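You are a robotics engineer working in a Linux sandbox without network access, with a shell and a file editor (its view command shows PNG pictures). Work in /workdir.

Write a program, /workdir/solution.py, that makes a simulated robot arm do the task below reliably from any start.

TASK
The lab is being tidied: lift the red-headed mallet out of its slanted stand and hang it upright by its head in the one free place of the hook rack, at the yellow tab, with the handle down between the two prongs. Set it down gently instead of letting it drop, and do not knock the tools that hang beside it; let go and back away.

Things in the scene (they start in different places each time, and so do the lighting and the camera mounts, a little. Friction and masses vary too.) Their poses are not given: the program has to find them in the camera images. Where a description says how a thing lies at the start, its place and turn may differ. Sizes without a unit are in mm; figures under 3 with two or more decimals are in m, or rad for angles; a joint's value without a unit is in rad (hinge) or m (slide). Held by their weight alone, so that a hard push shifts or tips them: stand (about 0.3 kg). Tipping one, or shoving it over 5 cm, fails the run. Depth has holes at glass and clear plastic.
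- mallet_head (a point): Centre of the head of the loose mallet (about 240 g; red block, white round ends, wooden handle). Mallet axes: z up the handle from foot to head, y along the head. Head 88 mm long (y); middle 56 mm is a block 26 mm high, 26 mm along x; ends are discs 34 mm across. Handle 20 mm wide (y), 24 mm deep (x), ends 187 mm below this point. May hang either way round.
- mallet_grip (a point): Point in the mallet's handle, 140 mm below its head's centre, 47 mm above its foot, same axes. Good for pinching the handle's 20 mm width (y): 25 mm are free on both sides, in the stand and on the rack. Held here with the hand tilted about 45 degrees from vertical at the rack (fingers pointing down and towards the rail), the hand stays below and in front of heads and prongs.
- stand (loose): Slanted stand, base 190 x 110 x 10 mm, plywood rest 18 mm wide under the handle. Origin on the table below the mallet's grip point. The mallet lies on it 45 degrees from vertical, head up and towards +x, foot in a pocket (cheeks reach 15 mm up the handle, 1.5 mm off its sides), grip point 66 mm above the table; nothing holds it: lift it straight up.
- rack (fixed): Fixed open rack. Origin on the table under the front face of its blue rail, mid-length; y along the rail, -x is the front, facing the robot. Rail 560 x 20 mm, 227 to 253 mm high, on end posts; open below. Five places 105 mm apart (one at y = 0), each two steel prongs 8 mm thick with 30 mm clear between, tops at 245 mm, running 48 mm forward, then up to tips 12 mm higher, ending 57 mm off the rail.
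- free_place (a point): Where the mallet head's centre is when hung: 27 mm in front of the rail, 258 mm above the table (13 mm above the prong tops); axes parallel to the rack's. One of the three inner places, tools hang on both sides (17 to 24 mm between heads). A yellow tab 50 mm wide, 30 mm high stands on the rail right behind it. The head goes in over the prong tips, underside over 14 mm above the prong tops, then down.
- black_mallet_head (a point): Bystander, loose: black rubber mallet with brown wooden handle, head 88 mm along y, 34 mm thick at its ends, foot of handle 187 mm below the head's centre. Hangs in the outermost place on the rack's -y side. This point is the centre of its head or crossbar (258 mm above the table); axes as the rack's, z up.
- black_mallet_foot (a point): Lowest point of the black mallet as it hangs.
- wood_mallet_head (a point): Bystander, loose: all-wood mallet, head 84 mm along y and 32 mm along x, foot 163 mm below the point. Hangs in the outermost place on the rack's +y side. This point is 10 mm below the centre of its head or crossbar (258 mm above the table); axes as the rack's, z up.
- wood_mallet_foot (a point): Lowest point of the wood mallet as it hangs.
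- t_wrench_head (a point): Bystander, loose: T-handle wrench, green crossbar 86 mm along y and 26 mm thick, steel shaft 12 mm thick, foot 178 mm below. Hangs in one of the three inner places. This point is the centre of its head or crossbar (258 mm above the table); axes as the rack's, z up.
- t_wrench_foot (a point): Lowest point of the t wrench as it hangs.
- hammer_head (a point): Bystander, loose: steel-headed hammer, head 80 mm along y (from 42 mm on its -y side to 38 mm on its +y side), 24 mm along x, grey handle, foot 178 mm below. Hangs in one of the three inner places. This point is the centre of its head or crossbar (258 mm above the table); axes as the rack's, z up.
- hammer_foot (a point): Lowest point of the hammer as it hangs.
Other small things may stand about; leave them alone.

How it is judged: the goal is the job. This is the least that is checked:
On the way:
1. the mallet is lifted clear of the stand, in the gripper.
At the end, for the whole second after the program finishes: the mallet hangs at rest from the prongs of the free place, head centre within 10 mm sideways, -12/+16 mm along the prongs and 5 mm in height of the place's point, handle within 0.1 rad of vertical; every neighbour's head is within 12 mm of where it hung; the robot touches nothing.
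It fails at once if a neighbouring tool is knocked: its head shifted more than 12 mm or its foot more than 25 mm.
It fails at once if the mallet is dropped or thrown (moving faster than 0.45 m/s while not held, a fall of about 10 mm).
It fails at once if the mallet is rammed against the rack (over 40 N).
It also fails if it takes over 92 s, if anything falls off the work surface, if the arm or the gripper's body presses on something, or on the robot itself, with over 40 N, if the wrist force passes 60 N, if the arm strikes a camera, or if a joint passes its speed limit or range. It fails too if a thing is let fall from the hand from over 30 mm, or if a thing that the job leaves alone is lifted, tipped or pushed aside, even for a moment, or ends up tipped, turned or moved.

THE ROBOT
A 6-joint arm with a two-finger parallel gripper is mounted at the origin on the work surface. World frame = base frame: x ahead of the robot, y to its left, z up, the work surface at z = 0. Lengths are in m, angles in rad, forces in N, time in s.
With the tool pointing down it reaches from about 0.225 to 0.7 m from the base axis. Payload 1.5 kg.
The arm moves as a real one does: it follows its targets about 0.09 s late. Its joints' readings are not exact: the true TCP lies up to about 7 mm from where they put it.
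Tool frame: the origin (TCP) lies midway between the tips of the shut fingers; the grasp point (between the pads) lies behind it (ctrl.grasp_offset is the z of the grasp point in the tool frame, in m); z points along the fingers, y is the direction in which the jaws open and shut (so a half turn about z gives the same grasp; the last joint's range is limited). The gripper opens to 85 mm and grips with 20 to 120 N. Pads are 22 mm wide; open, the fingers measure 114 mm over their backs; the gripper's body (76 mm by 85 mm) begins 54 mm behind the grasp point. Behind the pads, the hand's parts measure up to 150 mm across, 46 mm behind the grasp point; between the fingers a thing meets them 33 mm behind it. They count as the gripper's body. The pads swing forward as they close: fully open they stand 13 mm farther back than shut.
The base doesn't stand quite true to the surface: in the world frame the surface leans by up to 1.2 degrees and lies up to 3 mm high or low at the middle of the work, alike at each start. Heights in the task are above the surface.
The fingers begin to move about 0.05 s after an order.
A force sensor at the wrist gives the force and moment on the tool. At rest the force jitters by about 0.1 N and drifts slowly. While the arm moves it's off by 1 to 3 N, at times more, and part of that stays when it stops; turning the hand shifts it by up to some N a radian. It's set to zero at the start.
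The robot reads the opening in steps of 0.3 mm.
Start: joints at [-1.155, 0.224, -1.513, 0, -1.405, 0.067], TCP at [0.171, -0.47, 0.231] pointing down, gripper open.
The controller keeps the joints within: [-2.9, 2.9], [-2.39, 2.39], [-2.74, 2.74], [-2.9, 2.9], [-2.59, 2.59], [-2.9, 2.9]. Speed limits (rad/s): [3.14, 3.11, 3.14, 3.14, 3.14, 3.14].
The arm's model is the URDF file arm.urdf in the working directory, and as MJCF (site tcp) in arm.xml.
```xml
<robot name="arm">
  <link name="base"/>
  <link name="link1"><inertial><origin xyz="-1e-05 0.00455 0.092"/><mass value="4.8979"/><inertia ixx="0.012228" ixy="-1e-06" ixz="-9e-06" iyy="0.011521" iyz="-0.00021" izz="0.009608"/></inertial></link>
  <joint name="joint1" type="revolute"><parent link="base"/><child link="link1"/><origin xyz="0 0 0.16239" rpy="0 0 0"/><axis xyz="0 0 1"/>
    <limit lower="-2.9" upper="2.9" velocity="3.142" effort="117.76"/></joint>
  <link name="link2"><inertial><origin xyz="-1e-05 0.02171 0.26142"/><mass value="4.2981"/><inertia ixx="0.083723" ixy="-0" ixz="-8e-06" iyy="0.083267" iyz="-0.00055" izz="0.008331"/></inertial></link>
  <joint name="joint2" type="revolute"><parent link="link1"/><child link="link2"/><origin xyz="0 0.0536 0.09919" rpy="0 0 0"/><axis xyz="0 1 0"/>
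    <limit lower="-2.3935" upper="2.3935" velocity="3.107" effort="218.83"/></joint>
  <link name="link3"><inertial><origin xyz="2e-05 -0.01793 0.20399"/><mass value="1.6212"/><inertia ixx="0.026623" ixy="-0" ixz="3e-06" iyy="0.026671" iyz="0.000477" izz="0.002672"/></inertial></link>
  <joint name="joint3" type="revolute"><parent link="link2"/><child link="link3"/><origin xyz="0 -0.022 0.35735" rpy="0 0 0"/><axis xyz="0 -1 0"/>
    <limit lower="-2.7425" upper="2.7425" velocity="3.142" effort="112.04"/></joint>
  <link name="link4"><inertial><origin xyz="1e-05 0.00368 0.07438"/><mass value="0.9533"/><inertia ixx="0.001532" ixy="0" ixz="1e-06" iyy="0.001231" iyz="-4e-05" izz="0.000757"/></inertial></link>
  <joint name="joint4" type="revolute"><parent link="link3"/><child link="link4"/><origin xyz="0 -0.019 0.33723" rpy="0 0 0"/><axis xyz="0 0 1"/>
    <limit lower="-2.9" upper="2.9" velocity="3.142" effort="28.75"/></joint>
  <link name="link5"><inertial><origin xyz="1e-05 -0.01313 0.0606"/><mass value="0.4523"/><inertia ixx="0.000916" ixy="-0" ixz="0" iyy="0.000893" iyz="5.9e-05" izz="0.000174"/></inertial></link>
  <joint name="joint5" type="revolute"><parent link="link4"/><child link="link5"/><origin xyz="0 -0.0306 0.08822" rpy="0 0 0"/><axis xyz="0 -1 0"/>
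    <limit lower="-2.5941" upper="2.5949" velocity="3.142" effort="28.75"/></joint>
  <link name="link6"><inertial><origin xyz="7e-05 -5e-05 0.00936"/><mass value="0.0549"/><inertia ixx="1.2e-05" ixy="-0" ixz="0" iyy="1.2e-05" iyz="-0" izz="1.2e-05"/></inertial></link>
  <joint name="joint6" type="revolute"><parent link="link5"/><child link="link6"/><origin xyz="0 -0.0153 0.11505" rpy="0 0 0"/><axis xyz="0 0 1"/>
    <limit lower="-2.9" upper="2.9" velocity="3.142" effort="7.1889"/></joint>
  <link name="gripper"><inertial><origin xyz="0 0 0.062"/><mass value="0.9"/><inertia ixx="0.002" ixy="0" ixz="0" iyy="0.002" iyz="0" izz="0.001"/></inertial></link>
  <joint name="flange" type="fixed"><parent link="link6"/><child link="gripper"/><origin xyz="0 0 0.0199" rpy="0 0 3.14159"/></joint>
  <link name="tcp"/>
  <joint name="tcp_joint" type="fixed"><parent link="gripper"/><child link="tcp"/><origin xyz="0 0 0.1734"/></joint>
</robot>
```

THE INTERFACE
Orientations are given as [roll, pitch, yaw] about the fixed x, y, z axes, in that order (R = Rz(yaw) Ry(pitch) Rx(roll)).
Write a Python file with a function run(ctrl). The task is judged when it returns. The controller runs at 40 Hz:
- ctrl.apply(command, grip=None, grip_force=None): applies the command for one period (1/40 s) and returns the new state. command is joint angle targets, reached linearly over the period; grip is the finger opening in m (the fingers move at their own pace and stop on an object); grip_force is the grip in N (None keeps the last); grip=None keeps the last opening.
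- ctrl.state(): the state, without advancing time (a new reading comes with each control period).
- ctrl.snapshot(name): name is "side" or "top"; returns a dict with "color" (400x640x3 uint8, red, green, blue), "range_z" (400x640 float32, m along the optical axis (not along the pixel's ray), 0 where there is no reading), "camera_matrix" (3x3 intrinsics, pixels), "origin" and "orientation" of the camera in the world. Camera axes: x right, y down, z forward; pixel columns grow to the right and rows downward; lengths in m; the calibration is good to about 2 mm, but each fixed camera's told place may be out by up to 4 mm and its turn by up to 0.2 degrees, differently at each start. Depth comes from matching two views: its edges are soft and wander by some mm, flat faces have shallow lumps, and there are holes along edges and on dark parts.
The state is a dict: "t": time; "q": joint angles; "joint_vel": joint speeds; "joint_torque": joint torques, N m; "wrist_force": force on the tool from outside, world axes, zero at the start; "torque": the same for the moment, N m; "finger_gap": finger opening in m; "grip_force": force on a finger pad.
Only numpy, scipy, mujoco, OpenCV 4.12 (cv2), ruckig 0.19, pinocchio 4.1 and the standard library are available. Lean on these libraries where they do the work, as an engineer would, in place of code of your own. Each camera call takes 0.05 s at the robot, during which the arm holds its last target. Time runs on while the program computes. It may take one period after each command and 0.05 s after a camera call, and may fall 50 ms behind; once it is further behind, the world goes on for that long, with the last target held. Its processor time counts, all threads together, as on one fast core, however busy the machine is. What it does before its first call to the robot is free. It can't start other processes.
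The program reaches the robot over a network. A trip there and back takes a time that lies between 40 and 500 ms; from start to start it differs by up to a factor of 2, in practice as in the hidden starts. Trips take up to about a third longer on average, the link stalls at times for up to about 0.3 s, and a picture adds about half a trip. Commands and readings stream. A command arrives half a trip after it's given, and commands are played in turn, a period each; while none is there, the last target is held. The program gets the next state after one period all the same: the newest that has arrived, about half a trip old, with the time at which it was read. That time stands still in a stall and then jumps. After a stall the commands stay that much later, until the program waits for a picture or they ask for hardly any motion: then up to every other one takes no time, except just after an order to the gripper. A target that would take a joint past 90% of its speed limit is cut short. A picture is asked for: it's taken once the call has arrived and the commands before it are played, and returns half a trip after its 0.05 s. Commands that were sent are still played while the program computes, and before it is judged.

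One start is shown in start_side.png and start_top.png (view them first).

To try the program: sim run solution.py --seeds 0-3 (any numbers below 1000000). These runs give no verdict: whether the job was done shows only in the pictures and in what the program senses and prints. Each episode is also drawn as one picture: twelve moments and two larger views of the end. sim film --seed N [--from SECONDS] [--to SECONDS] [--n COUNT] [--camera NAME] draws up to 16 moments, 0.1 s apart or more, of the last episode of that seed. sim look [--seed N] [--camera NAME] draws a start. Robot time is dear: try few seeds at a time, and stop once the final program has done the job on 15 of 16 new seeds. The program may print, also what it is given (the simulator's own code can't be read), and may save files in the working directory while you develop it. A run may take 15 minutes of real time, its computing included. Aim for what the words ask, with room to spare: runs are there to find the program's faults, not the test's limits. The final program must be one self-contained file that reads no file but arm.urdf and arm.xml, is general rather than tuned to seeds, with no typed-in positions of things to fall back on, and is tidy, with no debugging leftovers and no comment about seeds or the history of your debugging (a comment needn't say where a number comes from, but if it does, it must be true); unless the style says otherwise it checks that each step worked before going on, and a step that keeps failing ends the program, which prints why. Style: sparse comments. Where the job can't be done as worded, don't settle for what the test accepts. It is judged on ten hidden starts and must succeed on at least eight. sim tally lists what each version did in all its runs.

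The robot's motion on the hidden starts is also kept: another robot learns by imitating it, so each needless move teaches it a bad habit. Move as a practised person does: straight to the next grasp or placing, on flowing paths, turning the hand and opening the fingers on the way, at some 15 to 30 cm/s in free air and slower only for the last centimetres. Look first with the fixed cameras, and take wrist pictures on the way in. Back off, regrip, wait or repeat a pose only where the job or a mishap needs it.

View /workdir/start_side.png

View /workdir/start_top.png

```bash
cd /workdir; ls -la; cat arm.xml; sim --help; nproc; python -V
```

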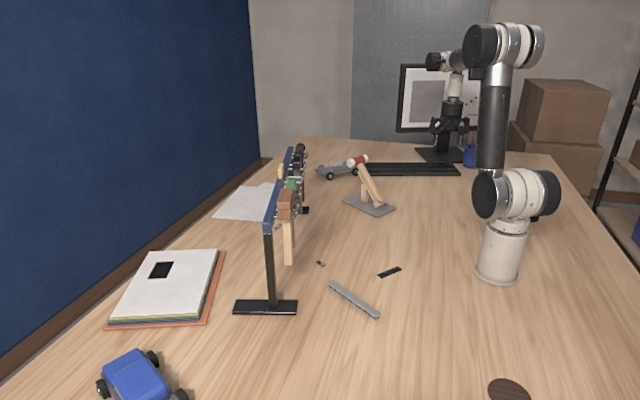

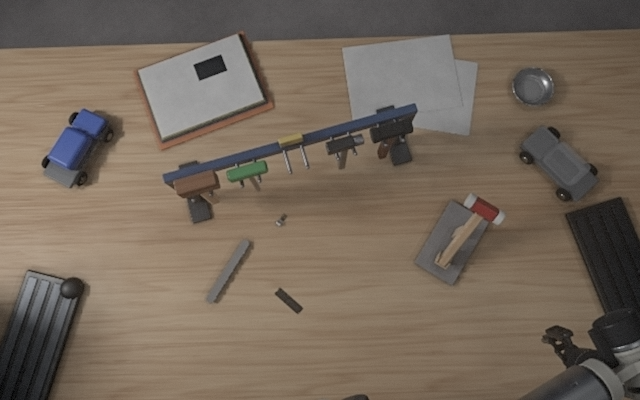

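```text
total 660
drwxr-xr-x  3 agent agent   4096 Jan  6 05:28 .
drwxr-xr-x 23 root  root    4096 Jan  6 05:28 ..
-rw-r--r--  1 agent agent   3036 Jan  1  1970 arm.urdf
-rw-r--r--  1 agent agent   2072 Jan  1  1970 arm.xml
drwxr-xr-x  2 agent agent   4096 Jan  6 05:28 pics
-rw-r--r--  1 agent agent 330918 Jan  1  1970 start_side.png
-rw-r--r--  1 agent agent 321627 Jan  1  1970 start_top.png
<mujoco model="arm">
  <compiler angle="radian" eulerseq="XYZ"/>
  <worldbody>
    <body name="link1" pos="0 0 0.16239" euler="0 0 0">
      <joint name="joint1" axis="0 0 1" range="-2.9 2.9" armature="2.6"/>
      <inertial pos="-1e-05 0.00455 0.092" mass="4.8979" fullinertia="0.012228 0.011521 0.009608 -1e-06 -9e-06 -0.00021"/>
      <body name="link2" pos="0 0.0536 0.09919" euler="0 0 0">
        <joint name="joint2" axis="0 1 0" range="-2.3935 2.3935" armature="6.83"/>
        <inertial pos="-1e-05 0.02171 0.26142" mass="4.2981" fullinertia="0.083723 0.083267 0.008331 -0 -8e-06 -0.00055"/>
        <body name="link3" pos="0 -0.022 0.35735" euler="0 0 0">
          <joint name="joint3" axis="0 -1 0" range="-2.7425 2.7425" armature="2.36"/>
          <inertial pos="2e-05 -0.01793 0.20399" mass="1.6212" fullinertia="0.026623 0.026671 0.002672 -0 3e-06 0.000477"/>
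          <body name="link4" pos="0 -0.019 0.33723" euler="0 0 0">
            <joint name="joint4" axis="0 0 1" range="-2.9 2.9" armature="0.208"/>
            <inertial pos="1e-05 0.00368 0.07438" mass="0.9533" fullinertia="0.001532 0.001231 0.000757 0 1e-06 -4e-05"/>
            <body name="link5" pos="0 -0.0306 0.08822" euler="0 0 0">
              <joint name="joint5" axis="0 -1 0" range="-2.5941 2.5949" armature="0.203"/>
              <inertial pos="1e-05 -0.01313 0.0606" mass="0.4523" fullinertia="0.000916 0.000893 0.000174 -0 0 5.9e-05"/>
              <body name="link6" pos="0 -0.0153 0.11505" euler="0 0 0">
                <joint name="joint6" axis="0 0 1" range="-2.9 2.9" armature="0.0175"/>
                <inertial pos="7e-05 -5e-05 0.00936" mass="0.0549" fullinertia="1.2e-05 1.2e-05 1.2e-05 -0 0 -0"/>
                <body name="gripper" pos="0 0 0.0199" euler="0 0 3.14159">
                  <inertial pos="0 0 0.062" mass="0.9" diaginertia="0.002 0.002 0.001"/>
                  <site name="tcp" pos="0 0 0.1734"/>
                </body>
              </body>
            </body>
          </body>
        </body>
      </body>
    </body>
  </worldbody>
</mujoco>usage: sim [-h] {run,look,film,tally} ...

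positional arguments:
  {run,look,film,tally}

options:
  -h, --help            show this help message and exit
4
Python 3.13.15
```

```bash
cd /workdir; sim run --help; sim look --help; sim film --help; mkdir -p data; cat > grab.py <<'E'
import numpy as np, pickle, time, os
def run(ctrl):
    s=ctrl.state(); print(s, ctrl.grasp_offset, [a for a in dir(ctrl) if not a.startswith('_')])
    d={'state':s}
    for i in range(2):
      for n in ('top','side'):
        d[n+str(i)]=ctrl.snapshot(n); print(ctrl.state()['t'])
    print({k:v for k,v in d['top0'].items() if k not in('color','range_z')})
    print({k:v for k,v in d['side0'].items() if k not in('color','range_z')})
    pickle.dump(d,open('data/g_%d.pkl'%time.time_ns(),'wb'))
E
sim run grab.py --seeds 0-1; ls data pics
```

```text
usage: sim run [-h] [--seeds SEEDS] [--film] program

positional arguments:
  program

options:
  -h, --help     show this help message and exit
  --seeds SEEDS
  --film
usage: sim look [-h] [--seed SEED] [--camera CAMERA]

options:
  -h, --help       show this help message and exit
  --seed SEED
  --camera CAMERA
usage: sim film [-h] [--seed SEED] [--from START] [--to STOP] [--n N]
                [--camera CAMERA]

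options:
  -h, --help       show this help message and exit
  --seed SEED
  --from START
  --to STOP
  --n N
  --camera CAMERA
seed 0: ran (3.84 s)
  peaks (forces smoothed over 0.04 s; joint_speed as a share of its limit): {'wrist_N': 0.02, 'joint_speed': 0.0}
  printed:
    {'t': 0.0, 'q': array([-1.15539963e+00,  2.24364408e-01, -1.51386737e+00,  1.17213901e-04,
           -1.40459153e+00,  6.65968200e-02]), 'joint_vel': array([ 6.71244888e-04, -2.39516388e-04, -1.27217406e-03, -3.53921829e-04,
           -2.21384002e-04, -5.37844918e-05]), 'joint_torque': array([-2.43000275e-02, -1.83889165e+01,  1.68766411e+01, -6.07227687e-01,
           -4.83291839e-02,  3.72864341e-03]), 'wrist_force': array([0., 0., 0.]), 'torque': array([-3.23651807e-05, -4.55388432e-04,  2.75469198e-04]), 'grip_force': 0.0, 'finger_gap': 0.08526} -0.0187 ['IKError', 'apply', 'grasp_offset', 'snapshot', 'state']
    0.425
    1.1083
    1.7167
    2.3083
    {'camera_matrix': array([[503.97711076,   0.        , 319.92278008],
           [  0.        , 503.97711076, 200.91725049],
           [  0.        ,   0.        ,   1.        ]]), 'origin': array([ 2.85000145e-01, -3.90964865e-04,  1.28592287e+00]), 'orientation': array([-2.93948856, -0.00768485, -1.57668975])}
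    {'camera_matrix': array([[384.35125509,   0.        , 324.75483719],
           [  0.        , 384.35125509, 202.88163194],
           [  0.        ,   0.        ,   1.        ]]), 'origin': array([0.23454348, 1.00190646, 0.63381349]), 'orientation': array([-1.99025233, -0.01236392, -2.86362524])}
seed 1: ran (2.98 s)
  peaks (forces smoothed over 0.04 s; joint_speed as a share of its limit): {'wrist_N': 0.02, 'joint_speed': 0.0}
  printed:
    {'t': 0.0, 'q': array([-1.15539810e+00,  2.24365813e-01, -1.51386951e+00,  1.15687728e-04,
           -1.40459110e+00,  6.66008755e-02]), 'joint_vel': array([-6.89923526e-05,  2.82299241e-04, -1.11429421e-03,  4.70364428e-05,
            1.83846518e-03,  8.80224914e-04]), 'joint_torque': array([-2.22597314e-02, -1.84012541e+01,  1.68812978e+01, -6.05830433e-01,
           -3.79322892e-02,  8.72681077e-03]), 'wrist_force': array([0., 0., 0.]), 'torque': array([0.00527821, 0.0035186 , 0.00198889]), 'grip_force': 0.0, 'finger_gap': 0.08526} -0.0187 ['IKError', 'apply', 'grasp_offset', 'snapshot', 'state']
    0.275
    0.7
    1.15
    1.5333
    {'camera_matrix': array([[503.97711076,   0.        , 319.92278008],
           [  0.        , 503.97711076, 200.91725049],
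           [  0.        ,   0.        ,   1.        ]]), 'origin': array([0.26983505, 0.00955928, 1.30842346]), 'orientation': array([-2.93146054e+00,  2.39707216e-03, -1.61233853e+00])}
    {'camera_matrix': array([[384.35125509,   0.        , 324.75483719],
           [  0.        , 384.35125509, 202.88163194],
           [  0.        ,   0.        ,   1.        ]]), 'origin': array([0.23397135, 1.01652633, 0.6479027 ]), 'orientation': array([-2.00040883,  0.02524373, -2.88415092])}
2 run
data:
g_1799213363745948601.pkl
g_1799213364225242506.pkl

pics:
```

```bash
cd /workdir; sed -i 's/print(s,.*$/pass/; /print({k/d; s/; print(ctrl.state().*//' grab.py; sim run grab.py --seeds 2-7 | grep seed; ls pics
cat > view.py <<'E'
import pickle,glob,cv2,numpy as np
fs=sorted(glob.glob('data/g_*.pkl'))
for c in('top','side'):
    ims=[pickle.load(open(f,'rb'))[c+'0']['color'][...,::-1] for f in fs]
    cv2.imwrite(f'v_{c}.png',np.vstack([np.hstack(ims[i:i+2]) for i in range(0,8,2)]))
E
python view.py
```

View /workdir/v_top.png

View /workdir/v_side.png

```text
seed 2: ran (3.18 s)
seed 3: ran (2.98 s)
seed 4: ran (2.74 s)
seed 5: ran (3.14 s)
seed 6: ran (3.15 s)
seed 7: ran (3.17 s)
```

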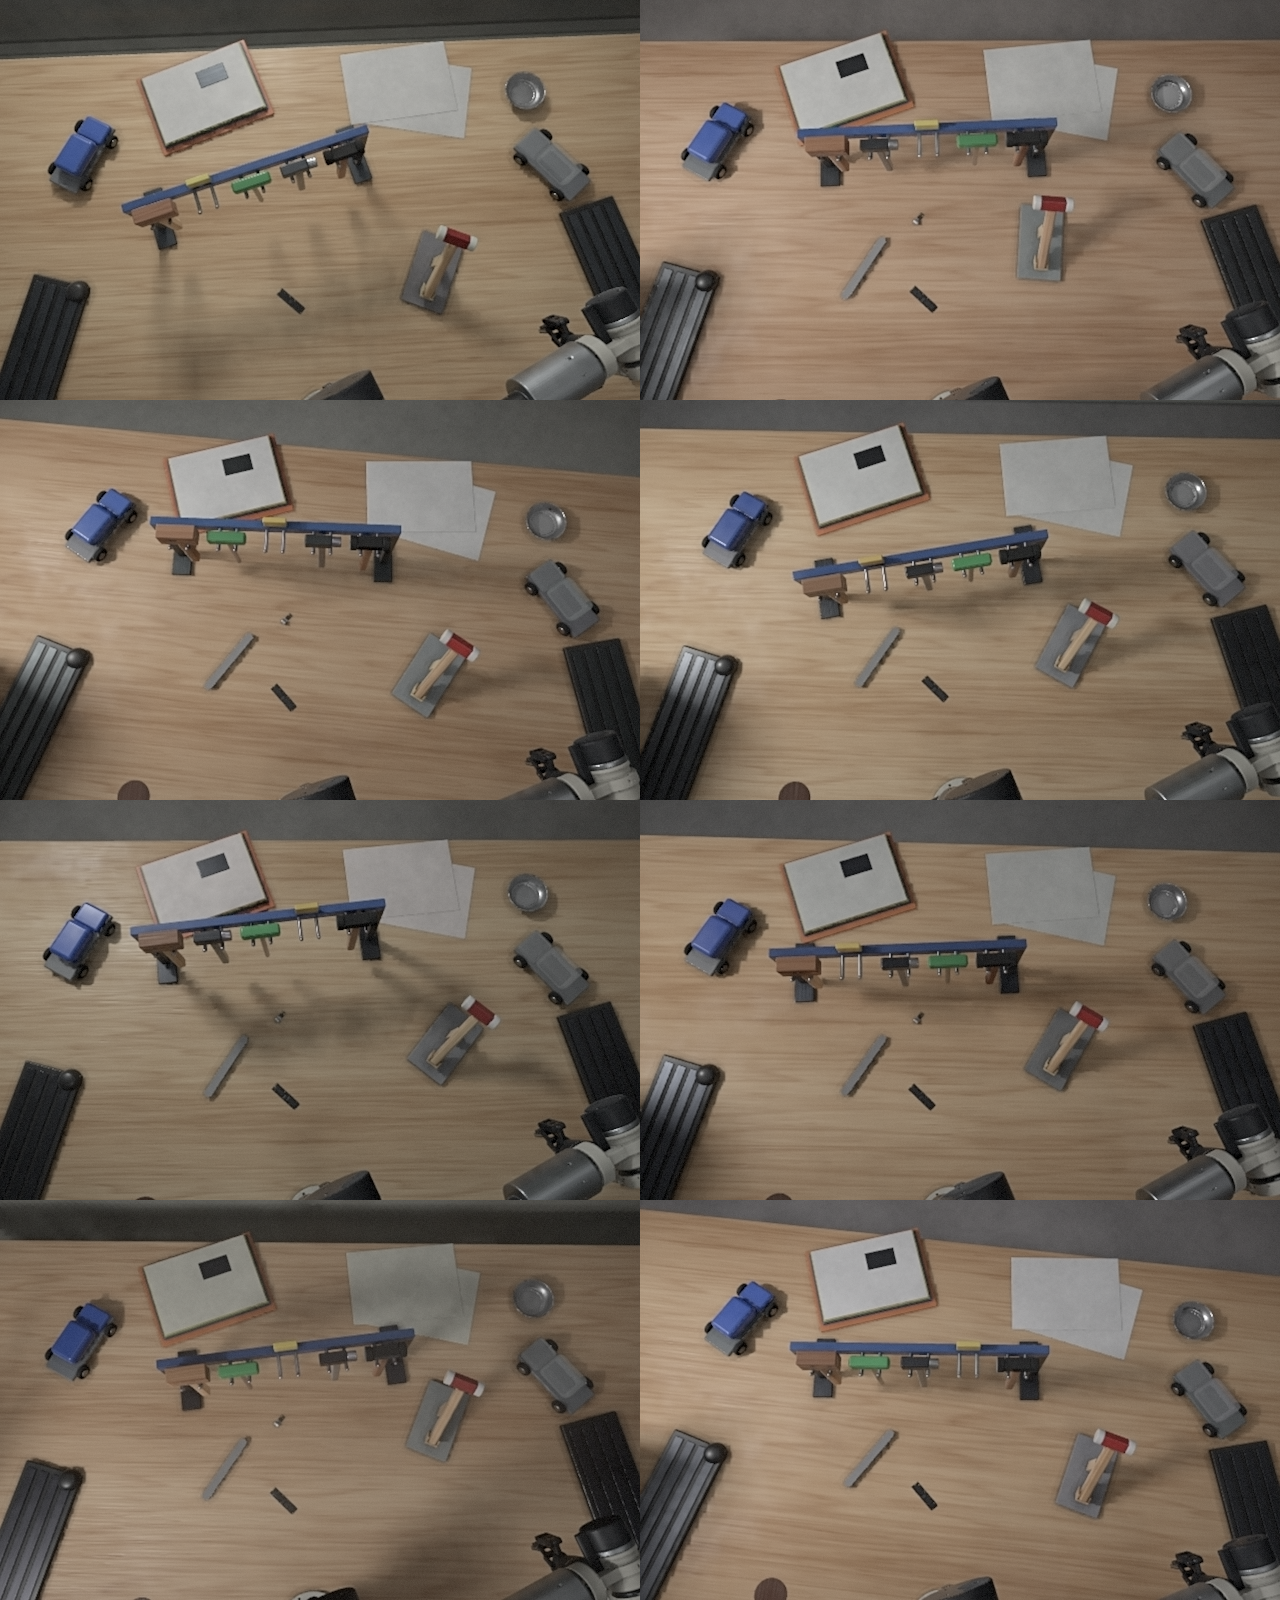

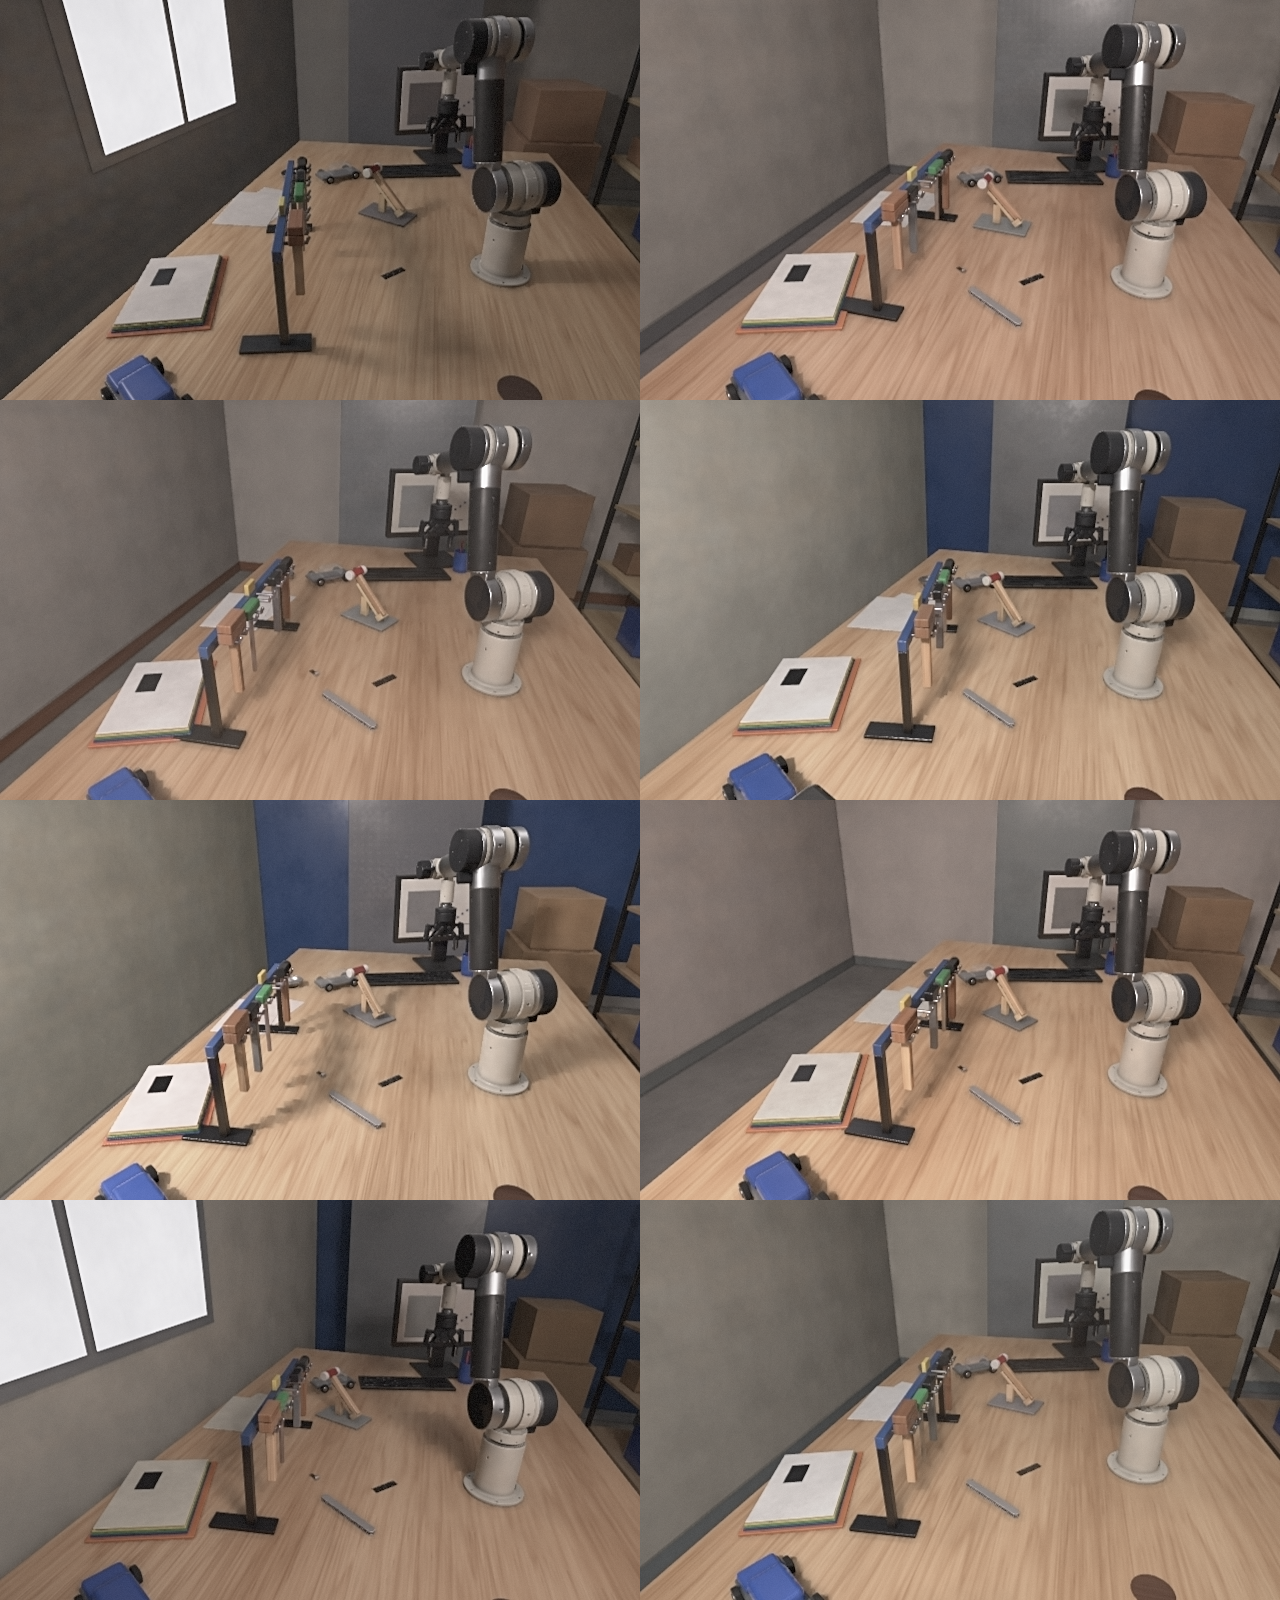

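```bash
cd /workdir; cat > v2.py <<'E'
import pickle,glob,cv2,numpy as np
from scipy.spatial.transform import Rotation as Ro
fs=sorted(glob.glob('data/g_*.pkl'))
def cloud(s):
    K=s['camera_matrix'];z=s['range_z'];v,u=np.mgrid[:400,:640]
    p=np.stack([(u-K[0,2])/K[0,0]*z,(v-K[1,2])/K[1,1]*z,z],-1)
    return p@Ro.from_euler('xyz',s['orientation']).as_matrix().T+s['origin']
for f in fs:
    d=pickle.load(open(f,'rb'))
    for c in('top0','top1','side0'):
        P=cloud(d[c]);m=(d[c]['range_z']>0)&(abs(P[...,2])<.025)&(P[...,0]>.12)&(P[...,0]<.65)&(abs(P[...,1])<.45)
        p=P[m];A=np.c_[p[:,0]-.4,p[:,1],np.ones(len(p))];k=np.ones(len(p),bool)
        for i in range(6):
            w=np.linalg.lstsq(A[k],p[k,2],rcond=None)[0];r=p[:,2]-A@w;k=abs(r)<2.5*r[k].std()
        print(c,np.round(np.degrees(w[:2]),2),round(w[2]*1e3,1),round(r[k].std()*1e3,2),end=' | ')
    print()
d=pickle.load(open(fs[1],'rb'))
rows=[]
for c in ('top0',):
    P=cloud(d[c]);z=P[...,2]
    zi=cv2.applyColorMap(np.clip(z/.3*255,0,255).astype('u1'),cv2.COLORMAP_TURBO);zi[d[c]['range_z']==0]=0
    for im in(d[c]['color'][...,::-1],zi): rows.append(cv2.resize(im[105:290,150:450],None,fx=4,fy=4,interpolation=cv2.INTER_NEAREST))
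cv2.imwrite('v.png',np.vstack(rows))
E
python v2.py
```

View /workdir/v.png

```text
top0 [ 0.42 -0.09] 5.9 3.35 | top1 [ 0.42 -0.1 ] 5.9 3.39 | side0 [ 0.29 -0.5 ] 1.0 2.37 | 
top0 [ 0.48 -0.31] -3.8 3.35 | top1 [ 0.45 -0.3 ] -3.7 3.34 | side0 [ 0.17 -0.21] -3.2 2.25 | 
top0 [ 0.29 -0.39] 2.3 3.38 | top1 [ 0.27 -0.38] 2.3 3.4 | side0 [ 0.28 -0.31] -1.7 2.44 | 
top0 [ 0.36 -0.52] 2.1 3.45 | top1 [ 0.42 -0.48] 2.4 3.41 | side0 [ 0.35 -0.57] 5.3 2.36 | 
top0 [ 0.32 -0.43] 1.4 3.34 | top1 [ 0.32 -0.43] 1.6 3.4 | side0 [ 0.48 -0.29] 3.4 2.37 | 
top0 [ 0.55 -0.37] 0.5 3.45 | top1 [ 0.56 -0.34] 0.6 3.54 | side0 [ 0.61 -0.3 ] -3.8 2.54 | 
top0 [ 0.54 -0.5 ] 3.4 3.44 | top1 [ 0.57 -0.51] 3.6 3.29 | side0 [ 0.47 -0.44] 3.0 2.4 | 
top0 [ 0.54 -0.42] 10.0 3.27 | top1 [ 0.57 -0.43] 10.0 3.31 | side0 [ 0.35 -0.49] 5.1 2.41 |
```

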